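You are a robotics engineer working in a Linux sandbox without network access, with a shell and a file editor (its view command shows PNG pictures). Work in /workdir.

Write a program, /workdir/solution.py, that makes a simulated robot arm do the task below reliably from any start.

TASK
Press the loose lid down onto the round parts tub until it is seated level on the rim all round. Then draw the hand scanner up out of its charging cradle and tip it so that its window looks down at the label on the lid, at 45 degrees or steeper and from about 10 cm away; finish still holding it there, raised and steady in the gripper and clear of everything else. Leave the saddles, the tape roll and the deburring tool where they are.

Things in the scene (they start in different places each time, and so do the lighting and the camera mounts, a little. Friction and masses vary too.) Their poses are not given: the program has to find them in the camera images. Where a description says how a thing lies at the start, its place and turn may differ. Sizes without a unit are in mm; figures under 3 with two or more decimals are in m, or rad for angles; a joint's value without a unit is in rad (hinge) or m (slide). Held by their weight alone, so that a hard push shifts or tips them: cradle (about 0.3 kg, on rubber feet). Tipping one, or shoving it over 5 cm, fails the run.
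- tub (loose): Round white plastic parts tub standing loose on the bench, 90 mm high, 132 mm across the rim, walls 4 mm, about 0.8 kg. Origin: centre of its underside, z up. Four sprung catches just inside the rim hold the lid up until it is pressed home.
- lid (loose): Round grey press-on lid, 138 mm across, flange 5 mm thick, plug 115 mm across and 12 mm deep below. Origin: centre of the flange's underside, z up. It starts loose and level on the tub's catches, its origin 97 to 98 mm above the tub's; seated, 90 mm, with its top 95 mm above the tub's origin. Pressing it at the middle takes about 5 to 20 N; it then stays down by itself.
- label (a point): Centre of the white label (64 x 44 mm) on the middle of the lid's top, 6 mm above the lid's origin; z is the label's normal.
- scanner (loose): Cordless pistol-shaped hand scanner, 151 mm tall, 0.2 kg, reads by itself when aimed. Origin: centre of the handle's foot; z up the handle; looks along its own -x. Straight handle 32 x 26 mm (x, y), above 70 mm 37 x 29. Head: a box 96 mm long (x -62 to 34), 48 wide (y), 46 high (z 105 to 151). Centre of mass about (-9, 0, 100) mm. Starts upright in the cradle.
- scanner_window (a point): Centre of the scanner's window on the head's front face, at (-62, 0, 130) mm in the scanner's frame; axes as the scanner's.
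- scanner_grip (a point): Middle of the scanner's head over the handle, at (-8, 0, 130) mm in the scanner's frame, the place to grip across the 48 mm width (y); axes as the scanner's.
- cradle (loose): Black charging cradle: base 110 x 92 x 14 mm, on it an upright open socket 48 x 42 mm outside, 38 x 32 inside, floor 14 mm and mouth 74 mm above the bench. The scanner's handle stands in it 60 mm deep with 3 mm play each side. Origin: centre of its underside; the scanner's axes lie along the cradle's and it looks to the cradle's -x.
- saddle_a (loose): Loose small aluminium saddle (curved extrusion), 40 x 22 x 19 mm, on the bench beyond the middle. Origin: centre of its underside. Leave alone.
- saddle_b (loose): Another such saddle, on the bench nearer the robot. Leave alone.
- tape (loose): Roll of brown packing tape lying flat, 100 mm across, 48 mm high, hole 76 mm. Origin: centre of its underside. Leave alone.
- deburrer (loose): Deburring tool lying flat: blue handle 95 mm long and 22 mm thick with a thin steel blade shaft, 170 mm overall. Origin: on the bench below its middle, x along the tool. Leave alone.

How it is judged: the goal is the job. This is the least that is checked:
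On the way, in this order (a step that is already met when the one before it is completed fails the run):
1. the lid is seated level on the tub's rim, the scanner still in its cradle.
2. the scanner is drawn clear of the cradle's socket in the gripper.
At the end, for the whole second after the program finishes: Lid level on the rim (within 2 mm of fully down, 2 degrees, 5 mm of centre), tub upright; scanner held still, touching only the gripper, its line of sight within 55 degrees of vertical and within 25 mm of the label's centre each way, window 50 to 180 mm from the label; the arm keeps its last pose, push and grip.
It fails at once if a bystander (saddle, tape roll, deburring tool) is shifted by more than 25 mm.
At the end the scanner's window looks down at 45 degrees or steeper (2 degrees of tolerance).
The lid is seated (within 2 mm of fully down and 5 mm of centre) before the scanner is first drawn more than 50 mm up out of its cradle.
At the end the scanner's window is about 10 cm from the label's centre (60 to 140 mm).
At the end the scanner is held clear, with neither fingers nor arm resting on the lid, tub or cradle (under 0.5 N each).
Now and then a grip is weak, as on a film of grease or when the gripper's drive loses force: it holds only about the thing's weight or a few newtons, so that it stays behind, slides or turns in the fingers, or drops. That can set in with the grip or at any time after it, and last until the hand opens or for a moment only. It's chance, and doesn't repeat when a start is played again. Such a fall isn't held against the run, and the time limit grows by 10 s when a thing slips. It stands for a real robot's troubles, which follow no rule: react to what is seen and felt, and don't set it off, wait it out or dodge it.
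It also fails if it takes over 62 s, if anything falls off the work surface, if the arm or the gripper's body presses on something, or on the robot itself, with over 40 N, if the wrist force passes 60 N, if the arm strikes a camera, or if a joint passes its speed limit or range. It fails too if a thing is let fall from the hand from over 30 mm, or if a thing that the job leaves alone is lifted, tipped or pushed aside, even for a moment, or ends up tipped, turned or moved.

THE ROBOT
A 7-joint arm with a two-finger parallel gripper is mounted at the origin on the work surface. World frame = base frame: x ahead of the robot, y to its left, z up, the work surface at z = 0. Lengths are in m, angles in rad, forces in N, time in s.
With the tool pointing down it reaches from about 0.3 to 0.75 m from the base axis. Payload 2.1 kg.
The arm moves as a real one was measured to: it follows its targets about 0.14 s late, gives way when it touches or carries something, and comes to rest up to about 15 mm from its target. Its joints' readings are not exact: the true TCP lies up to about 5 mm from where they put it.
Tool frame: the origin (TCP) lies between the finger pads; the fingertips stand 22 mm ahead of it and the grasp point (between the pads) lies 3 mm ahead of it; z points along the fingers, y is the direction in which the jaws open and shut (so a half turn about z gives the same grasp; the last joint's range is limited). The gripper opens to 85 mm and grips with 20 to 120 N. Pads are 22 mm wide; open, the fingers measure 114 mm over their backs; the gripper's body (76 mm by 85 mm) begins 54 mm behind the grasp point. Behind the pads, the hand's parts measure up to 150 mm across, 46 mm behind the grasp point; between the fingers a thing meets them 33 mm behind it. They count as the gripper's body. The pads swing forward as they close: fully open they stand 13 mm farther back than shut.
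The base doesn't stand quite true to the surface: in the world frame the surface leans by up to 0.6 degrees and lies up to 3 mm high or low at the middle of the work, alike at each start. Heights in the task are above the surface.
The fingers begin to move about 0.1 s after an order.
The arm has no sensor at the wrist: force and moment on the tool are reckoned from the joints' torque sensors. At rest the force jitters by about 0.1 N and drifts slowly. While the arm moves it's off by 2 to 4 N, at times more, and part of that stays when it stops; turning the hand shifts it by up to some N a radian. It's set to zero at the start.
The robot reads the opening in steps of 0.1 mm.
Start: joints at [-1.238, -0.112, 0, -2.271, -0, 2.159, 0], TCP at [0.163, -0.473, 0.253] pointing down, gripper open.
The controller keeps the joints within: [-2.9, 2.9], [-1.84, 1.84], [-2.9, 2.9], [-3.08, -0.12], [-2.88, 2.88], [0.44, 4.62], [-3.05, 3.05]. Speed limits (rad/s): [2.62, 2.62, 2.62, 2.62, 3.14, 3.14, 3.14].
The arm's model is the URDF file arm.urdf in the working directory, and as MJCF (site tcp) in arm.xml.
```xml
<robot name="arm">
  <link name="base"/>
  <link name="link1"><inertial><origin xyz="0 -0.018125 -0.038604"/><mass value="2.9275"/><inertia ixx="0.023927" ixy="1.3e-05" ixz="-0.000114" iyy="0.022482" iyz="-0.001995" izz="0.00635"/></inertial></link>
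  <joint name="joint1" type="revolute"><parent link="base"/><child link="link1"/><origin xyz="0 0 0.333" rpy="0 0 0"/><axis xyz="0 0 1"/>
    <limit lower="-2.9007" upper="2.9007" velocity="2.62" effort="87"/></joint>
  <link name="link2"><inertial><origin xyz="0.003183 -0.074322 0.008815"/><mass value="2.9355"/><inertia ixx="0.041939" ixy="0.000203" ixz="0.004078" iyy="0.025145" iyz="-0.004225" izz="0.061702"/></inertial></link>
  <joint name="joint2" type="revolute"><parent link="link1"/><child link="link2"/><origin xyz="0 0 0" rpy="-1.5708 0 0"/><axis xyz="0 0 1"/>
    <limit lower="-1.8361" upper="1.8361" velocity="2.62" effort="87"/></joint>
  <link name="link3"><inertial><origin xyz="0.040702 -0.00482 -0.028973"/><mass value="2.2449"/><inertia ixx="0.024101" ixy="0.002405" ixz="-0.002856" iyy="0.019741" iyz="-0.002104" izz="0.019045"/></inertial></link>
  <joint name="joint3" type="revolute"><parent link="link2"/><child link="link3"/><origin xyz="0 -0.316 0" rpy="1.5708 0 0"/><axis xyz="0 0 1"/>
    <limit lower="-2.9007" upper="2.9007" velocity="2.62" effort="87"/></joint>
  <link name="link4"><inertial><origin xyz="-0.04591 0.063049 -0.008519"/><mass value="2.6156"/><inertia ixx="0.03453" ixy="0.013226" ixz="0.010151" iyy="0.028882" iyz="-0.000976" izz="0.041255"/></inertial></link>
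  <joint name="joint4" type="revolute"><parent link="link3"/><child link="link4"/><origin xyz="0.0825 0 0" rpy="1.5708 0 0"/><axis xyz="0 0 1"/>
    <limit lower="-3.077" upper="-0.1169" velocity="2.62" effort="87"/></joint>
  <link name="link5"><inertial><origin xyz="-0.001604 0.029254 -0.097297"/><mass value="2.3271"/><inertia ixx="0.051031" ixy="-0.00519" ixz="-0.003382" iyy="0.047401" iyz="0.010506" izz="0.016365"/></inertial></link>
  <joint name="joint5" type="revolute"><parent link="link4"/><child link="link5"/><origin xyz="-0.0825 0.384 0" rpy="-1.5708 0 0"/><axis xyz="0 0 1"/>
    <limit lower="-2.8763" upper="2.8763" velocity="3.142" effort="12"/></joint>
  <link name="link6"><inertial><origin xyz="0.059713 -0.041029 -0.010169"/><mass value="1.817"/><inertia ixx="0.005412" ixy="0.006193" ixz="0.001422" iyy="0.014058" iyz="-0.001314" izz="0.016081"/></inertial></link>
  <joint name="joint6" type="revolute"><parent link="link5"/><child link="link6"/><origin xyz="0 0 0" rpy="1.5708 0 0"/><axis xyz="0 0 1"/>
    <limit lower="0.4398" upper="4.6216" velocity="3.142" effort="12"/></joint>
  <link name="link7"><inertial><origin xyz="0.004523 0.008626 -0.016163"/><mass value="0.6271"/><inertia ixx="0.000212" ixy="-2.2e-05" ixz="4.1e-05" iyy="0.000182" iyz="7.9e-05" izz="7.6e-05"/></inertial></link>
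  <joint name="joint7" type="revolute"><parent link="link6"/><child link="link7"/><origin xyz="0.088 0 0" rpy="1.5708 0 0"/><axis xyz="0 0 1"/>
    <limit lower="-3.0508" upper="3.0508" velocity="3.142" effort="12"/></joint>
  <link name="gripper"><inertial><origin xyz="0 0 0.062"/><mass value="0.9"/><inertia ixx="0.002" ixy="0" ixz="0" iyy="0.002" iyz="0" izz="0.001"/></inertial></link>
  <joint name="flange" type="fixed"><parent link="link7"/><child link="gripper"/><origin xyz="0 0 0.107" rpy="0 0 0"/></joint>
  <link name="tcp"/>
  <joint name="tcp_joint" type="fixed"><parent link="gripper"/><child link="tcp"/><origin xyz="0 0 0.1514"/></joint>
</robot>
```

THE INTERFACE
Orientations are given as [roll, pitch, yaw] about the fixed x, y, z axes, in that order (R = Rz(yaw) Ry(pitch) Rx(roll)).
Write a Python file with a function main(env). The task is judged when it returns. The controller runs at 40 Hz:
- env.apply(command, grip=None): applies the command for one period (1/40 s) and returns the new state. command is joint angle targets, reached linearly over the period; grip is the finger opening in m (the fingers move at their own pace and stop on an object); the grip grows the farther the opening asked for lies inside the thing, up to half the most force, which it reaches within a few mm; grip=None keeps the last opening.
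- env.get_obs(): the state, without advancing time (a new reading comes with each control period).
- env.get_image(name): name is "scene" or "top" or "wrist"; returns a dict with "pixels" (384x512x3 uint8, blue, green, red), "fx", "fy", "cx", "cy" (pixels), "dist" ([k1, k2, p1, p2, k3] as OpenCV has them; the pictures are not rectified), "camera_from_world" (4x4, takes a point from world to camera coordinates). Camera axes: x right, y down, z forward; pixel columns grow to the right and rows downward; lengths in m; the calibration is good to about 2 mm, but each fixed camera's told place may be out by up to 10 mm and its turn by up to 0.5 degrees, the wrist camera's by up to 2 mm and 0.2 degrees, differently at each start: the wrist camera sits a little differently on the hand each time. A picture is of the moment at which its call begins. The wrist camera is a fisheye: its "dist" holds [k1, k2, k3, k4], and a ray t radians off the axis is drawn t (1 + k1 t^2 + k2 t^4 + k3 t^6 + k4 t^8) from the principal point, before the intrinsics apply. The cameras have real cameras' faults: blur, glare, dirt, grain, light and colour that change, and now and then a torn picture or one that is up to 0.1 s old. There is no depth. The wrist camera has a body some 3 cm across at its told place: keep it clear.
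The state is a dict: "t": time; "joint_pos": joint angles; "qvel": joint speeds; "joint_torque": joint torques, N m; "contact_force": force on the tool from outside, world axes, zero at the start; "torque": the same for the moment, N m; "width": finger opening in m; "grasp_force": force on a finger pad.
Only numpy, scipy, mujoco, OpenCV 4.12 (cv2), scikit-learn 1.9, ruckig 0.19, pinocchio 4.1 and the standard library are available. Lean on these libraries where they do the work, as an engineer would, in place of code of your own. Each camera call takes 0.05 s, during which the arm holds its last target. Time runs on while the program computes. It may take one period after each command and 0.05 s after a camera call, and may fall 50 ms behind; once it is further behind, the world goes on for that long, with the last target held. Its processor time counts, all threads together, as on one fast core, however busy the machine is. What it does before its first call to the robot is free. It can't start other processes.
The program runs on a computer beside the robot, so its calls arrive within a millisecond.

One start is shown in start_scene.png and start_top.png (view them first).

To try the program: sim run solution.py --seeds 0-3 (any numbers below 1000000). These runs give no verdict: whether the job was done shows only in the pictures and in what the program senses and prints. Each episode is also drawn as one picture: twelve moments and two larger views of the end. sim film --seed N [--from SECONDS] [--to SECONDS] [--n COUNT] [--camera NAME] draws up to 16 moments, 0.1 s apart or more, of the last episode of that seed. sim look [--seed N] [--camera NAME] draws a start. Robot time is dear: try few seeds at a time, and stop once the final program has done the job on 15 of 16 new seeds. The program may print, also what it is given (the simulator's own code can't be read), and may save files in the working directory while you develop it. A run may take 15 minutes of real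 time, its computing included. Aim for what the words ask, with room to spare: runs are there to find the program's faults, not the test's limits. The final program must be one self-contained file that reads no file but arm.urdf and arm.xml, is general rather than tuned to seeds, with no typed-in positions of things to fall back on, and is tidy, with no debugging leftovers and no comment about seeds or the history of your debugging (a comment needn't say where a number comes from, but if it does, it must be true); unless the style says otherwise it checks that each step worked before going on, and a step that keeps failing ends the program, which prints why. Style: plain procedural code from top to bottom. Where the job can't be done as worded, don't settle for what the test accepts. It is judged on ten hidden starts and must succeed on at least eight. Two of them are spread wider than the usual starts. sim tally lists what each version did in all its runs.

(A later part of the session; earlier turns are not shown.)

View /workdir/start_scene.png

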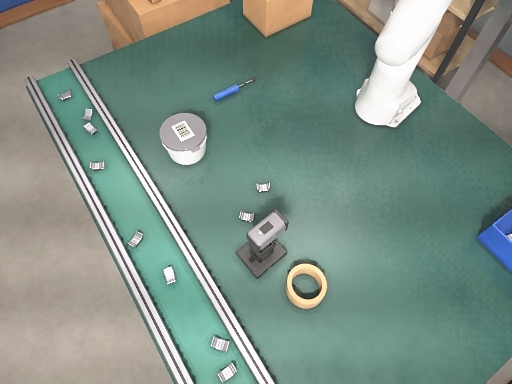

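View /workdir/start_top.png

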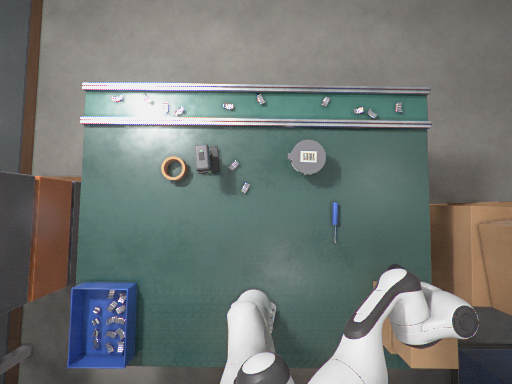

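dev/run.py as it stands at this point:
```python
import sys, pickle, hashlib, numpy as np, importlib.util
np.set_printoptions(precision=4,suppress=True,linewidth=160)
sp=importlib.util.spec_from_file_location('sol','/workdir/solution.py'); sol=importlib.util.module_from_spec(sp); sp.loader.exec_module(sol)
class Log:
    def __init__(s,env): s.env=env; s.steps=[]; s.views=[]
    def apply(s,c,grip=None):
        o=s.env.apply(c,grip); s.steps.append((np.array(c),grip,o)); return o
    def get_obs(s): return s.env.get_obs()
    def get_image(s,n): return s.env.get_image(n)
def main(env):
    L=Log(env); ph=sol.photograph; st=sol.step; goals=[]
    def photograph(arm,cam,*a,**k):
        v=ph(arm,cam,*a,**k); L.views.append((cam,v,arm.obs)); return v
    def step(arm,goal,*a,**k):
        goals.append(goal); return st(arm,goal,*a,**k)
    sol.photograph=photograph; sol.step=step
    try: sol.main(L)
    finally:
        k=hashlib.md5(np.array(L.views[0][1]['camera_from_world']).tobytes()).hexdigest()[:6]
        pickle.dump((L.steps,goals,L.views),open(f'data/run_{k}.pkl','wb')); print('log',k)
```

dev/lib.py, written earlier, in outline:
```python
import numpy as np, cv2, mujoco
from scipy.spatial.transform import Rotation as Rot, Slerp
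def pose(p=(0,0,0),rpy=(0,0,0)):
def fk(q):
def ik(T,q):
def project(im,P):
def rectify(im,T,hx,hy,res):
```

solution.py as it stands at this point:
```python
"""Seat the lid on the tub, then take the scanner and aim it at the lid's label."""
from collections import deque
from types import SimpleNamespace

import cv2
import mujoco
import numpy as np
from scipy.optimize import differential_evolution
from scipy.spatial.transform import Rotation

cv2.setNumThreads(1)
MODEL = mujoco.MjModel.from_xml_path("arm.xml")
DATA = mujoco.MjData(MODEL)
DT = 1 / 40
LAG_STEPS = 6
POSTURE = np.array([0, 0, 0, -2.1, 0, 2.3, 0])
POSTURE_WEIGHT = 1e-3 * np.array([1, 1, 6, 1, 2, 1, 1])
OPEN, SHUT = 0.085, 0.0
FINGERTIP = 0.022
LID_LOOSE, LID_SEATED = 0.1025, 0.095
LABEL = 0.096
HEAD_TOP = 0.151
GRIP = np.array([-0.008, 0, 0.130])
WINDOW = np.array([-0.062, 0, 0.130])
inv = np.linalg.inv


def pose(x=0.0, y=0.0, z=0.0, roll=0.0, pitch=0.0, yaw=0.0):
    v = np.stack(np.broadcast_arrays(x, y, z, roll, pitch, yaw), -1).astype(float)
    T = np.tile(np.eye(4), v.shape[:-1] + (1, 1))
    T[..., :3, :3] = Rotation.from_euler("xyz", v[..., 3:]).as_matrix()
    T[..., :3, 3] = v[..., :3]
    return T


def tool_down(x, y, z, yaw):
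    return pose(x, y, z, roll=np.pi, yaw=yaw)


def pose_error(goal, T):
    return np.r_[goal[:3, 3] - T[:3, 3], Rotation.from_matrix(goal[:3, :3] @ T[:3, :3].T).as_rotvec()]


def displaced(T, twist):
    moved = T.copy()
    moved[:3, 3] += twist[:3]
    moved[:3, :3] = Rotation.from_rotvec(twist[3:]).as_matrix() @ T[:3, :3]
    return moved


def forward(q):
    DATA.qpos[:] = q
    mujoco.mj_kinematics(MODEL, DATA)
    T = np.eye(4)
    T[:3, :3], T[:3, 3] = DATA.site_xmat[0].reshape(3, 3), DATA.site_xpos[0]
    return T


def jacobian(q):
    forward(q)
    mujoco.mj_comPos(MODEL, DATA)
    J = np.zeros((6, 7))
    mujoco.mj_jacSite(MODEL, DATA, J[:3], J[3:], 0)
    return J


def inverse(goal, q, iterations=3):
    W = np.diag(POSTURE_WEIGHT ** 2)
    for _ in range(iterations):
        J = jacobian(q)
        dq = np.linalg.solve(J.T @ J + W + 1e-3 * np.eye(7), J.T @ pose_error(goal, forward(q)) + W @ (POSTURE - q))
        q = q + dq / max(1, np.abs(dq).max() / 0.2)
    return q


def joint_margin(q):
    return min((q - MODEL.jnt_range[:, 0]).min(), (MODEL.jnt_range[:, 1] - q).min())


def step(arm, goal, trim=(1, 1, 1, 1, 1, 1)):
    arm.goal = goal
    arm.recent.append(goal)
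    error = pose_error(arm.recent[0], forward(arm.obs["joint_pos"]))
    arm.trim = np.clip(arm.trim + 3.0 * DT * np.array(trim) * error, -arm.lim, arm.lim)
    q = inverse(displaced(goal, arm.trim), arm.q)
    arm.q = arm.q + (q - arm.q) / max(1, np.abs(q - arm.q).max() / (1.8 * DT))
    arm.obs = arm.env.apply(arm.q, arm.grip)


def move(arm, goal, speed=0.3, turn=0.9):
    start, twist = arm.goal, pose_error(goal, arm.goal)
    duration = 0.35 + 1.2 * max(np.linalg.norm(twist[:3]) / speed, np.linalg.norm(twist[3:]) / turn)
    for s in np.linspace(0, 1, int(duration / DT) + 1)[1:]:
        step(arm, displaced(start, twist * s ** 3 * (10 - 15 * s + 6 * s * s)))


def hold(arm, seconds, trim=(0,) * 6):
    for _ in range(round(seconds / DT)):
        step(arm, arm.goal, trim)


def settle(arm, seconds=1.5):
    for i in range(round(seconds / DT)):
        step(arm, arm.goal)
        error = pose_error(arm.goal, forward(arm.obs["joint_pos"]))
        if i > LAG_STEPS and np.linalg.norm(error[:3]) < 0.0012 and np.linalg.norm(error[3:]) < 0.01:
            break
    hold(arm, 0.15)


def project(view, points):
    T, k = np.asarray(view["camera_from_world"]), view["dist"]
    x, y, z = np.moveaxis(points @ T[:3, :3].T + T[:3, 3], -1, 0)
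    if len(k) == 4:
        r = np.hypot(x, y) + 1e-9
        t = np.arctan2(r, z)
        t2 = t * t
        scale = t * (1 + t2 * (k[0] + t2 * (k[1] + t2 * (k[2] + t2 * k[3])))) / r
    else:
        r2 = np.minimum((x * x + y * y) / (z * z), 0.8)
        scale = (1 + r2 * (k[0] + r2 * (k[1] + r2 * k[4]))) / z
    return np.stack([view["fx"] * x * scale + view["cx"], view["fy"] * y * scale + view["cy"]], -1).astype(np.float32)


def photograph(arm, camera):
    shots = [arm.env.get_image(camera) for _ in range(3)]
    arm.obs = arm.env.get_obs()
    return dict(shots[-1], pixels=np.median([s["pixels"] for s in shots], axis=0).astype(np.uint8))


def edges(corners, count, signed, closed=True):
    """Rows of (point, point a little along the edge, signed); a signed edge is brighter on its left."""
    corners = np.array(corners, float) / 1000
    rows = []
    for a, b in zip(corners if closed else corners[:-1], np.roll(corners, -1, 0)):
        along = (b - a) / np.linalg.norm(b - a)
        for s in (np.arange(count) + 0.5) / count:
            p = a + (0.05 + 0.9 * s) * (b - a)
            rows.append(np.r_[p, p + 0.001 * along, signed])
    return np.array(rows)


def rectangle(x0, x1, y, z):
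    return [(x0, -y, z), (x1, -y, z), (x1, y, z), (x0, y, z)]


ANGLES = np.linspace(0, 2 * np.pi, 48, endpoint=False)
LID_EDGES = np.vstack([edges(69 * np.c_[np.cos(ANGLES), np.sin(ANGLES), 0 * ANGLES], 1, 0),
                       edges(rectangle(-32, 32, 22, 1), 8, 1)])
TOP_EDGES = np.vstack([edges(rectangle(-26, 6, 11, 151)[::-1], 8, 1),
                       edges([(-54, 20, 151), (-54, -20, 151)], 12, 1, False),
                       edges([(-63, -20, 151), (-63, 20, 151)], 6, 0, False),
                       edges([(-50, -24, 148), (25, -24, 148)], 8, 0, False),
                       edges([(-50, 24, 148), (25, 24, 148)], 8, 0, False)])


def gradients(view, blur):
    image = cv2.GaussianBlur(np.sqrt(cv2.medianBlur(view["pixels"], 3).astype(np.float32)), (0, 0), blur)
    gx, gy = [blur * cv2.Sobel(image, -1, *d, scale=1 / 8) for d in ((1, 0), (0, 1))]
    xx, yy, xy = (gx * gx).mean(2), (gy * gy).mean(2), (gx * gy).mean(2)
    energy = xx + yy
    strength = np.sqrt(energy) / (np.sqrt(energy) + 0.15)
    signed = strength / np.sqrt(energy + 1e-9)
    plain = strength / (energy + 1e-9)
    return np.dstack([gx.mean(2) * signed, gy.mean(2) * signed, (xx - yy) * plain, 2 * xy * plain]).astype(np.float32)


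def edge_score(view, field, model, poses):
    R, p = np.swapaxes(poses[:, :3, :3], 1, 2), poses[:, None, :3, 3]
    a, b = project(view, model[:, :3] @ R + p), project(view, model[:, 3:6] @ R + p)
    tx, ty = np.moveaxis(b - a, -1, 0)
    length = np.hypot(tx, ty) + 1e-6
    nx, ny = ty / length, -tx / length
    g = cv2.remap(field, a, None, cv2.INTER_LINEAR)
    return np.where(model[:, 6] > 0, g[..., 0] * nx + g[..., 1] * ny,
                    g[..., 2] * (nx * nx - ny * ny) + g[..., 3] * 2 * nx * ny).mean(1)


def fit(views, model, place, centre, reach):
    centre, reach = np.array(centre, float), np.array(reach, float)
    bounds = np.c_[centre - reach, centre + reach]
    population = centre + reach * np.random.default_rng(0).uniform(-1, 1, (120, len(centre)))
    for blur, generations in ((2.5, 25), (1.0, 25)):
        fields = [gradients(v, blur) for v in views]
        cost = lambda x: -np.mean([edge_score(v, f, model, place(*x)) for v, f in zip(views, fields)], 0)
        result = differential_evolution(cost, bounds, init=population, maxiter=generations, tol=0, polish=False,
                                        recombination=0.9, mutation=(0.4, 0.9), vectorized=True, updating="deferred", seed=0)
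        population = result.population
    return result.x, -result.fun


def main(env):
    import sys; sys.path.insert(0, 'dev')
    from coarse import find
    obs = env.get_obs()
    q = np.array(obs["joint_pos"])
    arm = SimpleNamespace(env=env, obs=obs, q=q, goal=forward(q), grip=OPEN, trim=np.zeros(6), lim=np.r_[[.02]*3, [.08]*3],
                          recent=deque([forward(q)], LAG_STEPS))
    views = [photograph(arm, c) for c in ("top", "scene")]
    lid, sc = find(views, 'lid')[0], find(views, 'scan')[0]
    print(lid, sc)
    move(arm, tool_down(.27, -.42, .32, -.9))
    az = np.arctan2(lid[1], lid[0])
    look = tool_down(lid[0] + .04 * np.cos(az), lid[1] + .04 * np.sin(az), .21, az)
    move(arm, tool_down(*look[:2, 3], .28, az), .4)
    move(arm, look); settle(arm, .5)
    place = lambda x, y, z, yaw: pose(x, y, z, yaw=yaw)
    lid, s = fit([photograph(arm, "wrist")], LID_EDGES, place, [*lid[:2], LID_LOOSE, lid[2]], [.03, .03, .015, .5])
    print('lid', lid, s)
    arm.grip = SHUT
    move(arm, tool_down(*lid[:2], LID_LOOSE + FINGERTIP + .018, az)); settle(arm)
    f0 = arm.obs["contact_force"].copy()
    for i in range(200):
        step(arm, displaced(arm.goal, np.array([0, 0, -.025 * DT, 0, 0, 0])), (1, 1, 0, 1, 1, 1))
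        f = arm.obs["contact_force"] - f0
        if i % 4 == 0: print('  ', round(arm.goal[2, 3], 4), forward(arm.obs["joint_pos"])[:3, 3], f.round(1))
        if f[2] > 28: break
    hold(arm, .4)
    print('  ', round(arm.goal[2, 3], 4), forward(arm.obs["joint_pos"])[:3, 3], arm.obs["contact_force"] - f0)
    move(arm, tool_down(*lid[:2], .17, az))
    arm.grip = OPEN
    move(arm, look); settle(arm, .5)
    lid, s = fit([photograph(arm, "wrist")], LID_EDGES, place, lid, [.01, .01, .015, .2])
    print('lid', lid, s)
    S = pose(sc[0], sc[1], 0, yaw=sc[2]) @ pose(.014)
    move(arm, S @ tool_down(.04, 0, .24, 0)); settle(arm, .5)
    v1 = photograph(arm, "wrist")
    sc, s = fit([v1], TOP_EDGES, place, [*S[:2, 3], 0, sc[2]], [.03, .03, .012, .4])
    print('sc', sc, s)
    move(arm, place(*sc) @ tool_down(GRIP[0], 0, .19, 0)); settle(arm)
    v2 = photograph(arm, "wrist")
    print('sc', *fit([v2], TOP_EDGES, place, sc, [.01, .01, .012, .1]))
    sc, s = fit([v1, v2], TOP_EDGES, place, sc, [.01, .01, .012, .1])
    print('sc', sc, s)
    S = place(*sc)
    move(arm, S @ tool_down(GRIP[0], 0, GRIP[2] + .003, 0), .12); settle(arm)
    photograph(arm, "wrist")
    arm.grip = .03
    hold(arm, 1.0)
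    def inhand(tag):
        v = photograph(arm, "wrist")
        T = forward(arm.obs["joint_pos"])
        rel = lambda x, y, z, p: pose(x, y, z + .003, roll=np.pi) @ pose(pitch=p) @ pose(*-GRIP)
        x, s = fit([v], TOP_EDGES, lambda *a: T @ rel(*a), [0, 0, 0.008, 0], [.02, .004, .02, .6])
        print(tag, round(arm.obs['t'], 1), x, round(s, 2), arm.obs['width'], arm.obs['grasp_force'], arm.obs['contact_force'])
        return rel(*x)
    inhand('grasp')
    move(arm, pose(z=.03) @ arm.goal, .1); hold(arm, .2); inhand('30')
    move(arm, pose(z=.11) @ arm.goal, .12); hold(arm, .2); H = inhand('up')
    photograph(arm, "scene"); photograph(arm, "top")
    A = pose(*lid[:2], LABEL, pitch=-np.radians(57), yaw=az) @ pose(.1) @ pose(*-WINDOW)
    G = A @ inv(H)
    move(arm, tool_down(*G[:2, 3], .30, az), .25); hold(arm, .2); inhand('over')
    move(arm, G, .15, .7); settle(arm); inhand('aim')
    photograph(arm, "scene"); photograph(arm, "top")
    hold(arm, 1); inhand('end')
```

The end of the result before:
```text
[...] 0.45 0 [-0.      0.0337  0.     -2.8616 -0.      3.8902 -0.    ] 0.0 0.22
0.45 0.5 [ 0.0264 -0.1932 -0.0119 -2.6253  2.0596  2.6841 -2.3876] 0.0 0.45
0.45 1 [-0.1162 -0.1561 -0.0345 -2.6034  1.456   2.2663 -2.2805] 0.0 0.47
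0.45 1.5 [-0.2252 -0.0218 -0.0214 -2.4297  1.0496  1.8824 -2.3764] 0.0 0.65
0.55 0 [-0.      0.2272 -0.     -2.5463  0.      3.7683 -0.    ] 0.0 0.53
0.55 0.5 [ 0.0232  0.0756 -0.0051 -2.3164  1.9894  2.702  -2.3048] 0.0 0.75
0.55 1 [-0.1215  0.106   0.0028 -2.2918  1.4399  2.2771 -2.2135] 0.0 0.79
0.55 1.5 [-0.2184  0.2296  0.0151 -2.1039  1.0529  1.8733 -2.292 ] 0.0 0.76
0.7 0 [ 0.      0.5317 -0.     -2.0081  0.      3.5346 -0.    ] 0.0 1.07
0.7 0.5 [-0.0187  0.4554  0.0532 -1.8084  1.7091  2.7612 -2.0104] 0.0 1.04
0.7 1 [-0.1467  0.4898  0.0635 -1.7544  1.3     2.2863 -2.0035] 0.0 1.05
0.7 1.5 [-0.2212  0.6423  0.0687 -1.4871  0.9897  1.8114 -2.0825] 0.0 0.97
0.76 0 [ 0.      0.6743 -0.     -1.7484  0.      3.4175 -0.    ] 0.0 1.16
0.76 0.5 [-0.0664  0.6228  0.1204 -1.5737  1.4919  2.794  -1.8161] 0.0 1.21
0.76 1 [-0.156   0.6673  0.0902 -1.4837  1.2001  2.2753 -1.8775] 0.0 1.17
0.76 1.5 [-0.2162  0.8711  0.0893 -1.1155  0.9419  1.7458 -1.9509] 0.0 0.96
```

```bash
cd /workdir; python - <<'E'
s=open('solution.py').read()
s=s.replace("    A = pose(*lid[:2], LABEL, pitch=-np.radians(57), yaw=az)","    az += np.sign(sc[1] - lid[1]) * np.pi / 2\n    A = pose(*lid[:2], LABEL, pitch=-np.radians(57), yaw=az)")
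open('solution.py','w').write(s)
E
sim run dev/run.py --seeds 1
```

```text
seed 1: ran (32.89 s, 1.82 s of it while the program computed)
  peaks (forces smoothed over 0.04 s; joint_speed as a share of its limit): {'wrist_N': 14.67, 'joint_speed': 0.52}
  printed:
    [ 0.596  -0.147   0.3491] [ 0.443   0.153  -0.1745]
    lid [ 0.5946 -0.1629  0.1008  0.3016] 0.7948052883148193
       0.1419 [ 0.5935 -0.1634  0.143 ] [-0.1 -0.   0. ]
       0.1394 [ 0.5937 -0.1635  0.1421] [ 0.6 -0.2  0.7]
       0.1369 [ 0.5935 -0.1634  0.1409] [ 0.5 -1.3  0.6]
       0.1344 [ 0.593  -0.1633  0.139 ] [-0.1 -1.1  0.5]
       0.1319 [ 0.5923 -0.1631  0.1368] [-0.  -1.4  0.9]
       0.1294 [ 0.592  -0.1629  0.1345] [ 0.  -2.   1.5]
       0.1269 [ 0.5927 -0.163   0.1322] [-1.1 -0.8  1.1]
       0.1244 [ 0.5938 -0.163   0.1298] [-0.8 -0.9  1.3]
       0.1219 [ 0.5948 -0.1631  0.1273] [ 0.2 -1.2  1.1]
       0.1194 [ 0.5957 -0.1632  0.1248] [ 0.3 -1.2  1.9]
       0.1169 [ 0.596  -0.1633  0.1238] [-1.3 -0.7  4.3]
       0.1144 [ 0.5961 -0.1634  0.1238] [-1.5 -0.8  5. ]
       0.1119 [ 0.5962 -0.1633  0.1236] [-2.2 -0.5  6.5]
       0.1094 [ 0.5964 -0.1634  0.1234] [-2.  -0.5  7.3]
       0.1069 [ 0.5969 -0.1635  0.1228] [-2.6 -0.6  7.1]
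       0.1044 [ 0.597  -0.1635  0.1207] [-2.5 -1.1  8.2]
       0.1019 [ 0.597  -0.1634  0.1179] [-0.7 -0.7  4.3]
       0.1013 [ 0.5971 -0.1634  0.1171] [-3.6075 -0.417  10.7567]
    lid [ 0.5963 -0.1631  0.0935  0.2912] 0.7953593134880066
    sc [ 0.4578  0.1434  0.0069 -0.1015] 0.7783612012863159
    sc [ 0.4599  0.1435  0.0084 -0.084 ] 0.7865744829177856
    sc [ 0.4582  0.1435  0.011  -0.0934] 0.743781328201294
    grasp 19.6 [ 0.0029  0.0023  0.0016 -0.0195] 0.74 0.047415 61.983736753463745 [3.4931 3.6556 0.0448]
    30 20.8 [ 0.0033  0.0022  0.0026 -0.0225] 0.75 0.047415 61.87724590301514 [ 2.1875  3.6092 -2.6773]
    up 22.7 [ 0.0054  0.002   0.005  -0.0369] 0.71 0.047415 61.88200235366821 [ 2.3753  5.4464 -3.    ]
    over 25.8 [ 0.0031  0.0022  0.002  -0.0216] 0.67 0.047415 61.887173652648926 [-2.673   8.7061 -2.691 ]
    aim 29.8 [ 0.0041  0.0025  0.0041 -0.0284] 0.56 0.047415 61.977717876434326 [-2.4616  4.5213  0.1774]
    end 31.4 [ 0.0057  0.0025  0.0041 -0.079 ] 0.54 0.047415 61.9785475730896 [-2.4063  4.5747  0.0892]
    log 8f6c02
seed 1 drawn, picture: /workdir/pics/film_24_1.png
1 run
```

View /workdir/pics/film_24_1.png

```bash
cd /workdir; python - <<'E'
import pickle; from solution import *
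np.set_printoptions(precision=1,suppress=True,linewidth=160)
st,g,v=pickle.load(open('data/run_8f6c02.pkl','rb'))
print([(i,c,round(o['t'],1)) for i,(c,_,o) in enumerate(v)])
ims=[cv2.resize(v[i][1]['pixels'],None,fx=1.3,fy=1.3,interpolation=cv2.INTER_CUBIC) for i in (4,7,9,13,14,15)]
cv2.imwrite('m.png',np.vstack([np.hstack(ims[:3]),np.hstack(ims[3:])]))
for i in range(6,len(st),10):
    o=st[i][2]; e=pose_error(g[i-5],forward(o['joint_pos'])); print(round(o['t'],2),g[i][:3,3]*1e3,e[:3]*1e3,np.degrees(e[3:]),o['contact_force'],o['width'])
F=np.array([s[2]['contact_force'] for s in st]); i=F[:,2].argmax(); print(F[i-6:i+18,2])
E
```

View /workdir/m.png

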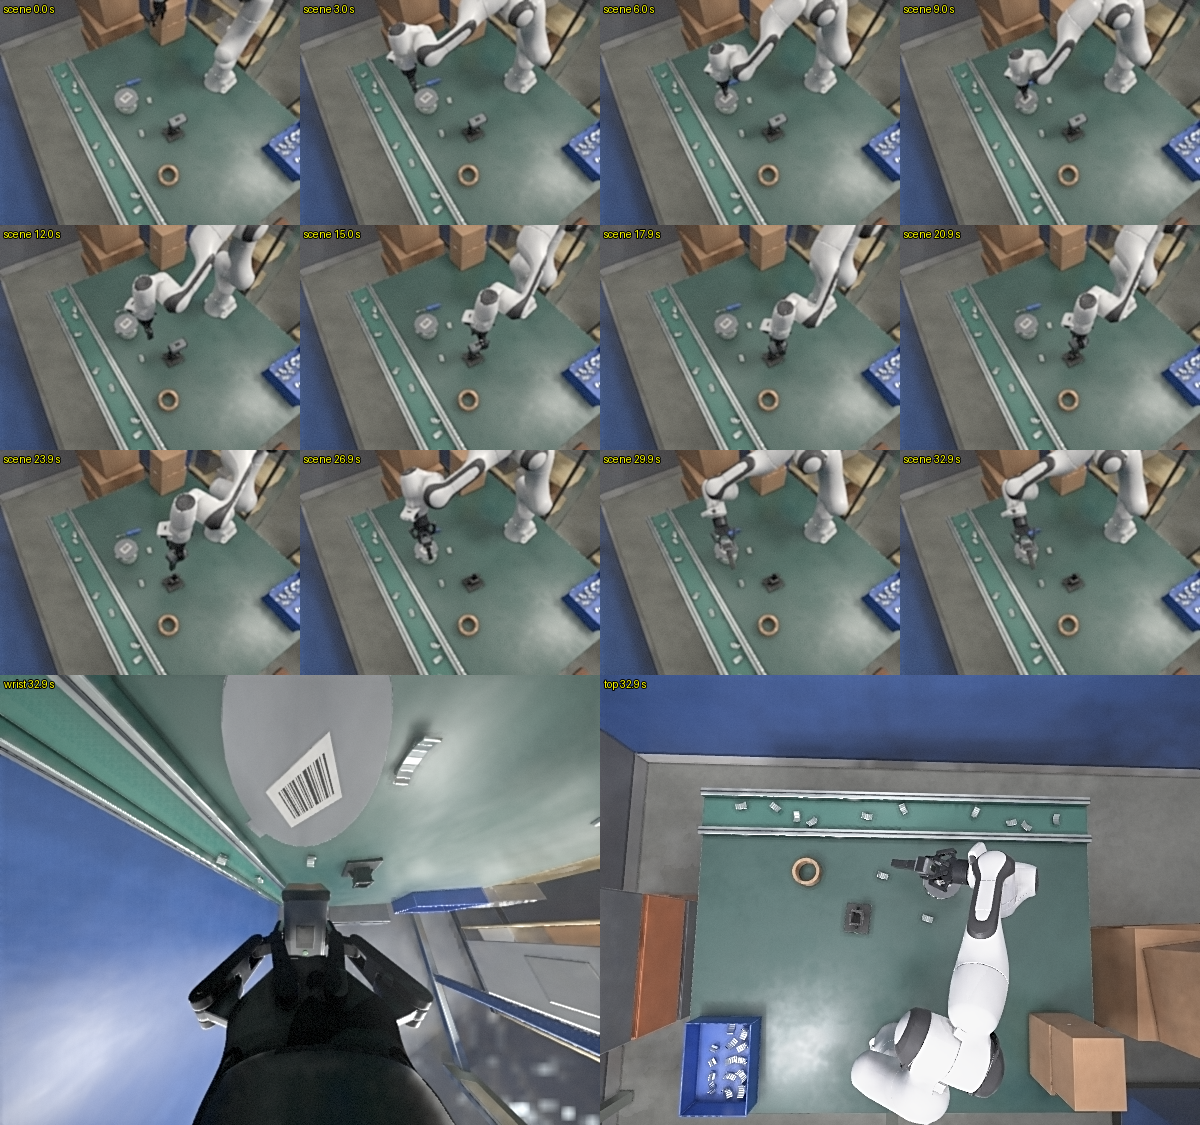

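```text
[(0, 'top', 0.1), (1, 'scene', 0.3), (2, 'wrist', 4.4), (3, 'wrist', 10.9), (4, 'wrist', 13.5), (5, 'wrist', 16.0), (6, 'wrist', 18.5), (7, 'wrist', 19.6), (8, 'wrist', 20.8), (9, 'wrist', 22.7), (10, 'scene', 23.1), (11, 'top', 23.2), (12, 'wrist', 25.8), (13, 'wrist', 29.8), (14, 'scene', 30.1), (15, 'top', 30.3), (16, 'wrist', 31.4)]
0.61 [ 169.5 -469.5  256.8] [-0.1 -0.   0.1] [-0. -0. -0.] [-0.1 -0.3 -0.1] 0.08497
0.86 [ 213.8 -447.7  284.7] [ 2.5  3.8 10.9] [-0.2 -0.1  0.6] [-3.3 -0.4 -1.7] 0.08497
1.11 [ 261.2 -424.3  314.5] [-5.1  2.   6.1] [ 0.  -0.4  0.4] [ 0.8  1.  -1.6] 0.08497
1.36 [ 270.1 -419.9  320. ] [-11.6  -7.2 -11.3] [ 0.8 -0.1 -0.9] [1.4 1.8 0.6] 0.08497
1.61 [ 285.1 -409.1  318.3] [  0.7  -1.8 -10.1] [ 0.4 -0.1 -1. ] [2.4 1.9 0.5] 0.08497
1.86 [ 341.4 -368.5  312.2] [ 9.6  2.3 -4.2] [-0.5 -0.3 -1. ] [-2.3 -0.   0.6] 0.08497
2.11 [ 432.3 -302.8  302.2] [ 0.8 -4.6  1.7] [ 0.   0.  -1.1] [0.9 0.4 0.8] 0.08497
2.36 [ 530.  -232.3  291.5] [ -2.7 -15.9   1. ] [-0.2  0.8 -0.8] [ 0.7  2.8 -0. ] 0.08497
2.61 [ 602.5 -179.9  283.5] [ -6.4 -12.4   0.6] [-0.9  1.4 -0.7] [1.  3.7 0.2] 0.08497
2.86 [ 632.6 -158.2  280.2] [-11.2  -6.    7.4] [-0.9  0.1 -0.4] [ 1.9  4.  -0.1] 0.08497
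3.11 [ 634.8 -156.6  277.8] [-15.1  -0.5   6.8] [-0.2 -0.4  0.1] [ 1.2  5.5 -0.7] 0.08497
3.36 [ 634.8 -156.6  237.2] [-11.2   6.   -4.8] [ 0.3 -0.7  0.1] [2.4 5.2 3. ] 0.08497
3.61 [ 634.8 -156.6  210. ] [-0.6  3.2 -4. ] [ 0.5 -0.7 -0.1] [ 2.8  4.6 -0. ] 0.08497
3.86 [ 634.8 -156.6  210. ] [ 5.7 -0.1 10.3] [ 0.5 -0.7 -0.2] [2.  5.5 0.1] 0.08497
4.11 [ 634.8 -156.6  210. ] [3.4 1.6 5.5] [ 0.8 -0.1 -0.2] [ 2.   6.  -2.4] 0.08497
4.63 [ 634.3 -156.7  209.1] [0.5 1.9 0.7] [ 0.7  0.5 -0.1] [ 0.2  4.8 -2. ] 0.08497
4.88 [ 614.7 -159.7  176.2] [-2.8  0.7 -5.5] [ 0.3  0.1 -0.1] [3.5 4.2 3.4] 0.05481
5.13 [ 595.2 -162.8  143.4] [-5.3 -0.3 -3.2] [ 0.1 -0.3 -0.2] [3.6 4.6 1.2] 0.01566
5.38 [ 594.6 -162.9  142.5] [ 6.3 -0.6 13.8] [-0.1 -0.6 -0. ] [2.4 4.5 0.9] 0.0
5.63 [ 594.6 -162.9  142.5] [3.2 0.1 4.9] [0.1 0.3 0. ] [ 0.7  4.3 -1.1] 0.0
5.88 [ 594.6 -162.9  142.5] [ 1.   0.7 -2.7] [0.3 0.9 0.1] [ 1.1  4.1 -1.2] 0.0
6.13 [ 594.6 -162.9  142.5] [ 2.9  0.2 -2.4] [0.1 0.4 0.1] [ 2.1  4.3 -0.9] 0.0
6.38 [ 594.6 -162.9  142.5] [ 3.3  0.  -3.6] [0.1 0.2 0. ] [ 1.1  4.4 -1.2] 0.0
6.63 [ 594.6 -162.9  142.5] [ 2.5  0.2 -3.4] [0.  0.1 0. ] [ 1.9  4.9 -0.5] 0.0
6.88 [ 594.6 -162.9  141.9] [ 1.1  0.6 -0.5] [-0.  -0.1  0. ] [1.9 5.4 0.7] 0.0
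7.13 [ 594.6 -162.9  135.6] [ 1.3  0.4 -1.3] [-0.1 -0.3  0. ] [2.  4.2 1.9] 0.0
7.38 [ 594.6 -162.9  129.4] [ 2.7  0.  -2. ] [-0.2 -0.7  0. ] [2.  3.5 2.2] 0.0
7.63 [ 594.6 -162.9  123.1] [ 0.3  0.2 -2.3] [-0.1 -0.4 -0. ] [2.2 4.4 1.5] 0.0
7.88 [ 594.6 -162.9  116.9] [-1.4  0.4 -3.8] [-0.1 -0.1 -0. ] [0.7 4.7 5. ] 0.0
8.13 [ 594.6 -162.9  110.6] [-1.6  0.4 -9.8] [-0.1 -0.1 -0. ] [-0.1  5.1  7.5] 0.0
8.38 [ 594.6 -162.9  104.4] [ -2.4   0.6 -13.2] [ 0.   0.2 -0. ] [-0.6  4.3  8.9] 0.0
8.63 [ 594.6 -162.9  101.3] [ -2.5   0.6 -15.8] [ 0.   0.3 -0.1] [-1.7  5.1 11.9] 0.0
8.88 [ 594.6 -162.9  101.3] [ -2.5   0.6 -15.8] [ 0.   0.3 -0.1] [-1.6  5.1 11.5] 0.0
9.13 [ 594.6 -162.9  120.2] [ -2.5   0.5 -13.4] [ 0.   0.3 -0.1] [-1.4  5.  11.8] 0.0
9.38 [ 594.6 -162.9  165.6] [-2.6  0.5 23. ] [ 0.   0.2 -0.1] [ 1.4  4.5 -3.3] 0.0
9.63 [ 597.5 -162.4  172.9] [-3.2  0.6  5.2] [ 0.   0.3 -0.1] [ 1.4  4.  -0.6] 0.002465
9.88 [ 625.5 -158.   200.7] [ 6.9 -0.2 -9.2] [-0.   0.3 -0.5] [ 0.2  4.1 -2.5] 0.03944
10.13 [ 634.8 -156.6  210. ] [  7.7  -3.  -10.3] [-0.   0.4 -0.8] [1.7 4.1 1. ] 0.07569000000000001
10.38 [ 634.8 -156.6  210. ] [-4.3 -2.4 -2.2] [-0.1 -0.  -0.4] [1.6 4.8 2. ] 0.08497
10.63 [ 634.8 -156.6  210. ] [-4.7 -2.1  5.9] [-0.3 -0.6 -0.1] [2.3 5.2 1.3] 0.08497
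11.16 [ 634.  -154.7  210.2] [-5.3 -1.6  5.1] [-0.2 -0.5 -0.1] [2.9 4.9 0.4] 0.08497
11.41 [ 622.1 -128.9  212.8] [-8.9  5.9  3.9] [-0.2 -0.4  0.2] [ 3.5  2.3 -0.1] 0.08497
11.66 [593.7 -67.4 218.9] [-12.4   4.4   0.9] [-0.5 -0.5  0.3] [ 3.1  0.8 -0.6] 0.08497
11.91 [555.8  14.4 227.1] [ -6.1 -13.6  -3.5] [-0.7 -0.4  0. ] [ 3.6  3.6 -0.7] 0.08497
12.16 [521.3  89.2 234.6] [  7.2 -17.4  -5. ] [-0.2 -0.2 -0.2] [ 3.5  3.9 -0.8] 0.08497
12.41 [500.9 133.4 239. ] [12.3 -8.2 -1.7] [ 0.2  0.  -0.1] [2.3 4.  0.7] 0.08497
12.66 [496.2 143.6 240. ] [ 9.2 -4.1  0.4] [ 0.2  0.1 -0.1] [1.6 4.9 0.8] 0.08497
12.91 [496.2 143.6 240. ] [6.4 2.1 0.3] [0.1 0.2 0.5] [ 2.2  5.7 -0.5] 0.08497
13.16 [496.2 143.6 240. ] [ 4.5  3.3 -1.3] [-0.1  0.4  0.7] [ 0.9  4.2 -0.4] 0.08497
13.67 [495.4 143.6 239.3] [ 2.4  0.3 -1.8] [-0.2  0.5  0.5] [2.  4.3 0.7] 0.08497
13.92 [469.4 144.  215.1] [-3.6 -1.1 -4.8] [-0.   0.1  0.7] [3.3 4.8 1.2] 0.08497
14.17 [449.9 144.2 196.9] [-10.5  -3.7   3.9] [ 0.3 -0.8  0.6] [3.3 5.8 1.1] 0.08497
14.42 [449.9 144.2 196.9] [ 2.6 -1.7 13.9] [ 0.3 -0.8 -0.2] [ 2.4  5.5 -1.7] 0.08497
14.67 [449.9 144.2 196.9] [ 0.2  0.4 -1.7] [-0.2  0.9 -0.2] [ 1.4  5.4 -1.1] 0.08497
14.92 [449.9 144.2 196.9] [ 0.7  1.1 -4.3] [-0.2  1.  -0.2] [ 1.7  6.3 -0.5] 0.08497
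15.17 [449.9 144.2 196.9] [ 3.   1.6 -3.4] [-0.1  0.5 -0.2] [2.6 4.4 0.4] 0.08497
15.42 [449.9 144.2 196.9] [ 3.8  1.7 -2.6] [-0.   0.3 -0.2] [3.1 4.8 0.3] 0.08497
15.67 [449.9 144.2 196.9] [4.6 1.9 0.5] [ 0.1 -0.  -0.2] [2.2 4.6 0.7] 0.08497
16.38 [449.9 144.2 196.6] [3.  1.4 1.4] [ 0.1 -0.1 -0.2] [0.1 4.5 0.4] 0.08497
16.63 [449.9 144.2 182.6] [ 3.2  1.4 -1.1] [ 0.2 -0.3 -0.2] [0.6 5.6 1.7] 0.08497
16.88 [450.1 144.2 155.9] [-1.3 -0.4 -6.7] [ 0.1 -0.3 -0. ] [2.  4.6 1.9] 0.08497
17.13 [450.2 144.3 144.1] [-2.7 -1.3  4.7] [ 0.1 -0.6  0.2] [1.6 6.1 1.6] 0.08497
17.38 [450.2 144.3 144. ] [-2.5 -1.3 10.5] [ 0.1 -0.6  0.2] [2.2 4.9 1. ] 0.08497
17.63 [450.2 144.3 144. ] [-4.1 -1.9  6.7] [-0.1 -0.1  0.2] [ 1.3  5.3 -1.3] 0.08497
17.88 [450.2 144.3 144. ] [-5.  -2.1  0.1] [-0.3  0.6  0.2] [ 2.5  6.1 -0.9] 0.08497
18.13 [450.2 144.3 144. ] [-1.2 -0.9 -0.7] [-0.2  0.4  0.2] [ 3.3  5.2 -0.2] 0.08497
18.53 [450.2 144.3 144. ] [ 0.6 -0.3 -0.1] [-0.1  0.2  0.2] [3.3 4.6 0.8] 0.08497
18.78 [450.2 144.3 144. ] [ 0.6 -0.3 -0.1] [-0.1  0.2  0.2] [3.3 4.5 0.7] 0.05858
19.03 [450.2 144.3 144. ] [ 1.1 -0.4 -0.4] [-0.1  0.2  0.1] [ 3.5  3.7 -0. ] 0.047415
19.28 [450.2 144.3 144. ] [ 1.1 -0.4 -0.4] [-0.1  0.2  0.1] [3.5 3.7 0.1] 0.047415
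19.79 [450.2 144.3 144.1] [ 1.1 -0.4 -0.4] [-0.1  0.2  0.1] [3.5 3.6 0. ] 0.047415
20.04 [450.2 144.3 155.1] [ 2.1 -0.   2.6] [-0.1 -0.   0.1] [ 3.1  4.  -2.6] 0.047415
20.29 [450.2 144.3 171.9] [3.2 0.7 8.3] [ 0.1 -0.3 -0. ] [ 2.1  5.2 -5.2] 0.047415
20.54 [450.2 144.3 174. ] [ 1.8  0.6 -4.3] [-0.   0.1 -0. ] [ 2.9  4.6 -2.1] 0.047415
21.09 [450.2 144.3 175.1] [ 2.1  0.8 -7.3] [-0.   0.2  0. ] [ 2.3  3.6 -2.9] 0.047415
21.34 [450.2 144.3 188.6] [ 2.5  0.8 -1.8] [ 0.   0.1 -0. ] [ 2.   4.  -3.1] 0.047415
21.59 [450.2 144.3 218.4] [-0.5 -0.1  7.5] [ 0.2 -0.5 -0. ] [ 2.8  4.6 -5.1] 0.047415
21.84 [450.2 144.3 253. ] [-3.9 -1.   0.7] [ 0.2 -0.2 -0.1] [ 2.4  6.2 -3.4] 0.047415
22.09 [450.2 144.3 277.1] [-0.6  0.2 -7.3] [ 0.1  0.4 -0.1] [ 2.4  5.7 -2.7] 0.047415
22.34 [450.2 144.3 284. ] [ 1.6  1.  -5.8] [ 0.1  0.4 -0. ] [ 2.7  5.4 -3.3] 0.047415
22.59 [450.2 144.3 284. ] [ 2.1  1.3 -4.2] [ 0.1  0.3 -0. ] [ 2.4  5.5 -2.9] 0.047415
23.48 [452.1 141.5 284.2] [ 2.3  1.2 -4.2] [ 0.1  0.2 -0.2] [ 2.1  6.1 -2.5] 0.047415
23.73 [462.9 125.8 285.3] [ 5.5 -0.2 -2.5] [-0.   0.  -0.3] [ 0.6  7.3 -2.5] 0.047415
23.98 [485.1  93.7 287.5] [ 5.7 -2.3 -0.7] [-0.5 -0.  -0.3] [-0.4  9.1 -2.1] 0.047415
24.23 [515.9  49.  290.5] [-0.5  0.6 -0.2] [-0.7  0.4 -0.3] [-0.1  8.8 -1.5] 0.047415
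24.48 [549.7  -0.1 293.8] [-3.2  4.   0.5] [-0.3  0.4 -0.7] [ 0.3  9.9 -2.6] 0.047415
24.73 [579.9 -43.9 296.8] [-3.9  6.2  0.4] [ 0.3  0.1 -1.2] [-2.1  8.7 -2.8] 0.047415
24.98 [601.  -74.4 298.9] [-4.7  7.8  0.8] [ 0.6 -0.1 -1.5] [-2.4  8.6 -1.5] 0.047415
25.23 [610.7 -88.5 299.9] [-6.   5.1  1.4] [ 0.5 -0.3 -1.5] [-3.9 10.  -2.1] 0.047415
25.48 [612.1 -90.6 300. ] [-5.7  2.5  0.5] [ 0.4 -0.2 -1.3] [-3.7  9.6 -3. ] 0.047415
26.09 [612.1 -90.6 300. ] [-5.8  0.6  0.5] [ 0.2 -0.2 -1.4] [-2.4  8.4 -2.8] 0.047415
26.34 [612.1 -90.6 297.4] [-5.5  2.4 -0.1] [ 0.6 -0.3 -1.2] [-1.7  9.7 -3.2] 0.047415
26.59 [612.1 -90.6 288.7] [-3.5  0.  -1.3] [ 0.2 -0.9 -0.2] [-2.3  8.7 -0.6] 0.047415
26.84 [612.1 -90.6 274. ] [-0.9 -0.   0.5] [-0.7 -0.7 -0.2] [-3.   7.7  0.5] 0.047415
27.09 [612.1 -90.6 256.5] [ 5.4  1.6 -2.1] [-0.7  0.3 -0.1] [-2.   6.6  1.1] 0.047415
27.34 [612.1 -90.6 240.6] [6.6 1.  0.5] [-0.2  0.7  0.3] [-2.8  5.3  1.9] 0.047415
27.59 [612.1 -90.6 229.8] [ 6.7 -1.5  8.6] [-0.5 -0.1  0.2] [-4.2  4.1  1.1] 0.047415
27.84 [612.1 -90.6 225.7] [ 0.  -0.2  6.6] [-0.8 -0.  -0. ] [-4.8  4.8 -0.3] 0.047415
28.09 [612.1 -90.6 225.4] [-3.9  0.3  0.8] [-0.7  0.3 -0.2] [-3.6  4.  -1.2] 0.047415
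28.34 [612.1 -90.6 225.4] [-4.8  0.1 -0.3] [-0.7  0.4 -0.3] [-3.4  4.  -2.2] 0.047415
28.59 [612.1 -90.6 225.4] [-4.8  0.1 -0.2] [-0.7  0.4 -0.3] [-3.6  3.7 -2. ] 0.047415
28.84 [612.1 -90.6 225.4] [-4.7  0.1 -0.7] [-0.6  0.4 -0.3] [-3.4  3.8 -2.3] 0.047415
29.09 [612.1 -90.6 225.4] [-2.3 -1.2 -1.8] [-0.7  0.3 -0.3] [-1.7  4.5 -1.7] 0.047415
29.34 [612.1 -90.6 225.4] [-0.2 -1.7 -2.1] [-0.6  0.3 -0.1] [-2.6  4.1 -0.9] 0.047415
29.59 [612.1 -90.6 225.4] [ 0.  -1.  -1.1] [-0.4  0.3  0.1] [-2.2  4.6  0. ] 0.047415
30.46 [612.1 -90.6 225.4] [-0.  -0.9 -0.9] [-0.3  0.3  0.1] [-2.5  4.6  0.1] 0.047415
30.71 [612.1 -90.6 225.4] [-0.  -0.9 -0.8] [-0.3  0.2  0.1] [-2.5  4.7  0.1] 0.047415
30.96 [612.1 -90.6 225.4] [-0.  -0.9 -0.8] [-0.3  0.3  0.1] [-2.4  4.7  0.1] 0.047415
31.21 [612.1 -90.6 225.4] [-0.  -0.9 -0.8] [-0.3  0.3  0.1] [-2.4  4.7  0.1] 0.047415
[10.5  8.9  6.7  4.8  4.4  5.  41.2  5.8 12.9 10.6 11.4 11.9 11.2 11.5 11.6 11.4 11.5 11.5 11.5 11.6 11.5 11.5 11.5 11.5]
```

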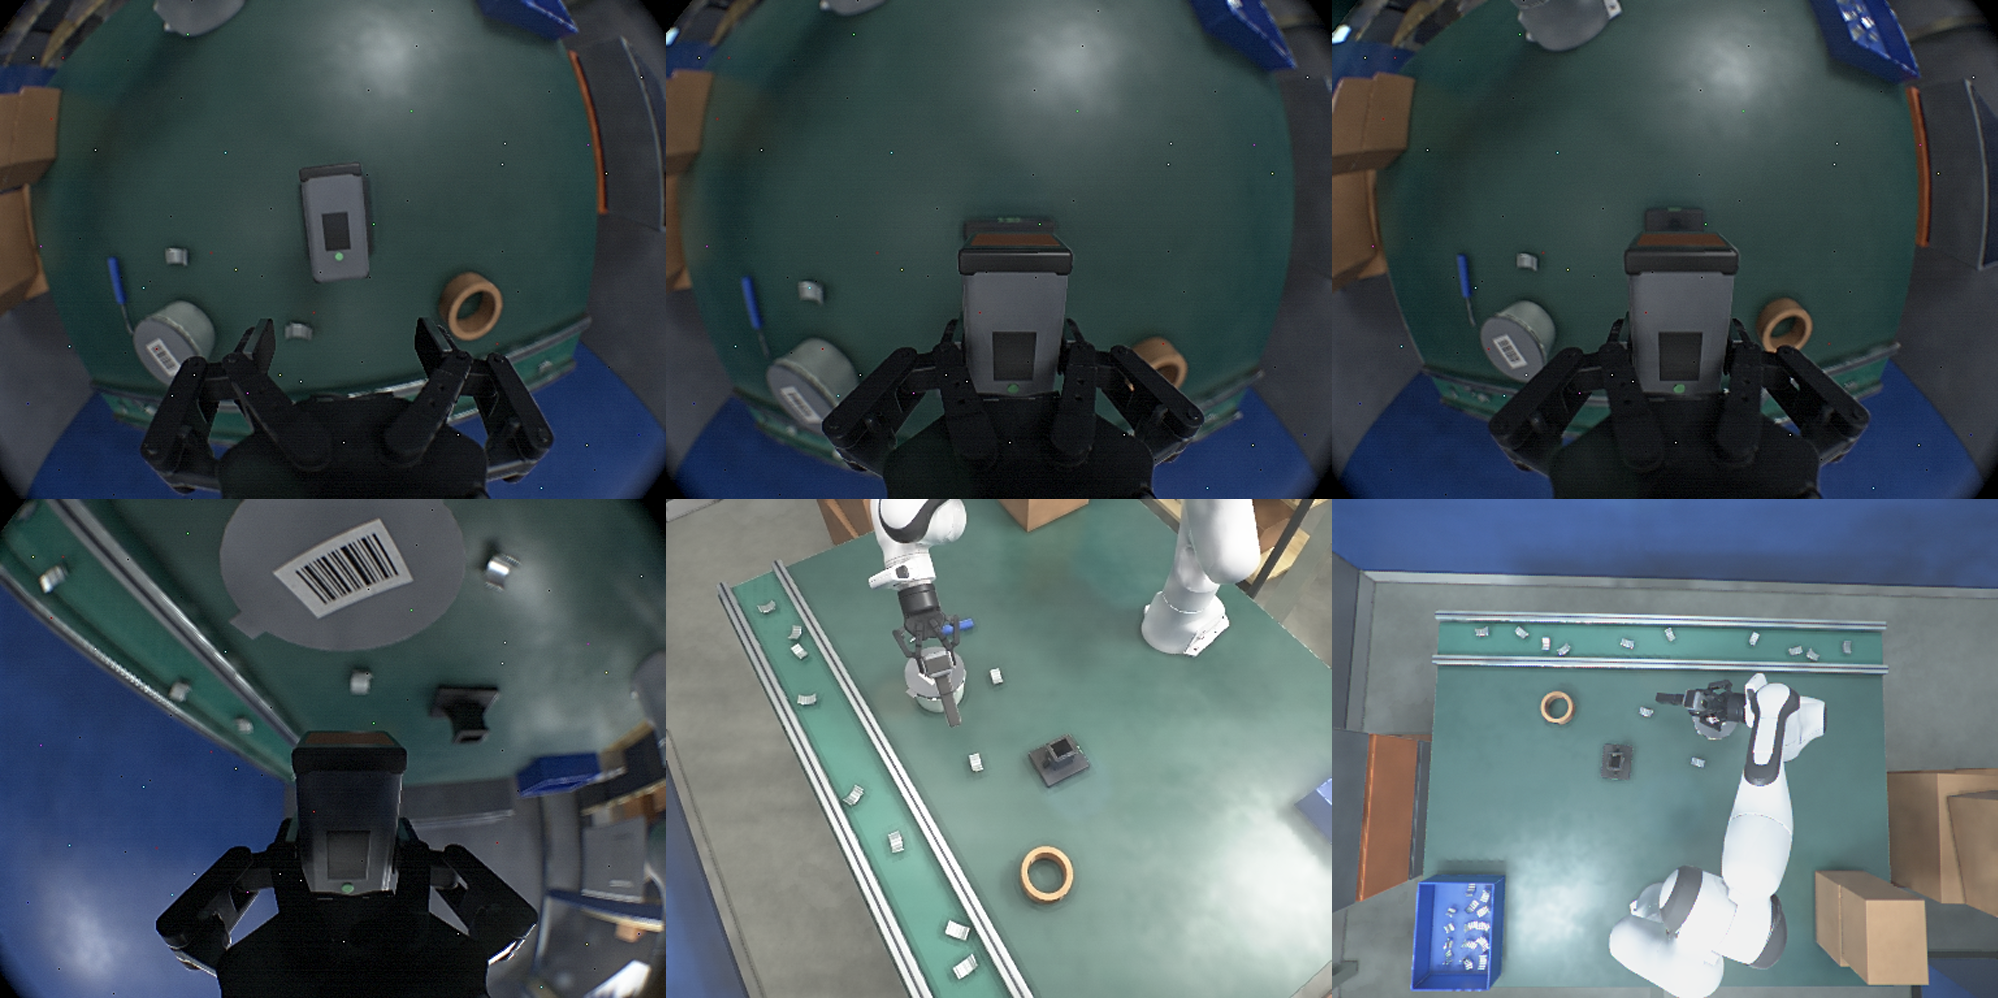

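```bash
cd /workdir; cat > dev/calib.py <<'E'
import sys; sys.path.insert(0,'.'); sys.path.insert(0,'dev')
import pickle; from solution import *
from lib import rectify
from scipy.optimize import least_squares
np.set_printoptions(precision=4,suppress=True,linewidth=160)
st,g,v=pickle.load(open('data/run_8f6c02.pkl','rb'))
_,o,lid,sc=pickle.load(open(f'data/c2_6b7b82.pkl','rb'))
ims=[]
for view,S in [(v[i][1],pose(.4595,.1435,-.001,yaw=-.093)) for i in (4,5,6)]+[(o[i][1],pose(.454,.2505,-.002,yaw=.3)) for i in (4,5,6)]:
    r=rectify(view,S@pose(z=.151),.08,.04,.00025)
    r=np.clip(np.sqrt(r/255.)*400,0,255).astype(np.uint8)
    for k in range(0,641,40): cv2.line(r,(k,0),(k,8 if k!=320 else 30),(0,255,255)); cv2.line(r,(0,k),(8,k),(0,255,255))
    ims.append(r)
cv2.imwrite('m.png',np.vstack([np.hstack(ims[:3]),np.hstack(ims[3:])]))
# lag
C=np.array([s[0] for s in st]); Q=np.array([s[2]['joint_pos'] for s in st]); V=np.array([s[2]['qvel'] for s in st])
Pc=np.array([forward(q)[:3,3] for q in C]); P=np.array([forward(q)[:3,3] for q in Q])
ok=np.array([not(7.7<s[2]['t']<9.5) for s in st])
from scipy.signal import lfilter
for ax in range(3):
    x=Pc[:,ax]-Pc[0,ax]; y=P[:,ax]-Pc[0,ax]
    X=np.stack([np.r_[np.zeros(k),x[:len(x)-k]] for k in range(0,20,2)]+[np.tanh(np.gradient(y)*40/.005),np.ones(len(x))],1)
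    w=np.linalg.lstsq(X[ok],y[ok],rcond=None)[0]; print(ax,w,np.std((X@w-y)[ok]))
    print([round(np.std((np.r_[np.zeros(k),x[:len(x)-k]]-y)[ok])*1e3,1) for k in range(3,10)])
E
python dev/calib.py
```

View /workdir/m.png

```text
0 [-1.0541  2.476  -1.3247  0.6327 -0.6059  0.4624  0.7048  1.653  -3.535   1.5792 -0.003   0.0055] 0.004143383686514668
[np.float64(10.1), np.float64(8.3), np.float64(6.6), np.float64(5.3), np.float64(4.8), np.float64(5.2), np.float64(6.4)]
1 [ 0.3694 -0.7342  0.0626  1.3157  0.2884 -0.7571  0.4739  1.5284 -1.963   0.4215 -0.0009 -0.0026] 0.0024150883360758452
[np.float64(5.6), np.float64(4.1), np.float64(3.3), np.float64(3.7), np.float64(5.0), np.float64(6.8), np.float64(8.7)]
2 [-0.3499  0.7431 -0.19    0.1304  0.2571  0.802   0.083  -1.8947  2.5625 -1.1547 -0.0016 -0.0073] 0.0038031238641346283
[np.float64(7.4), np.float64(6.3), np.float64(5.3), np.float64(4.5), np.float64(4.1), np.float64(4.2), np.float64(4.7)]
```

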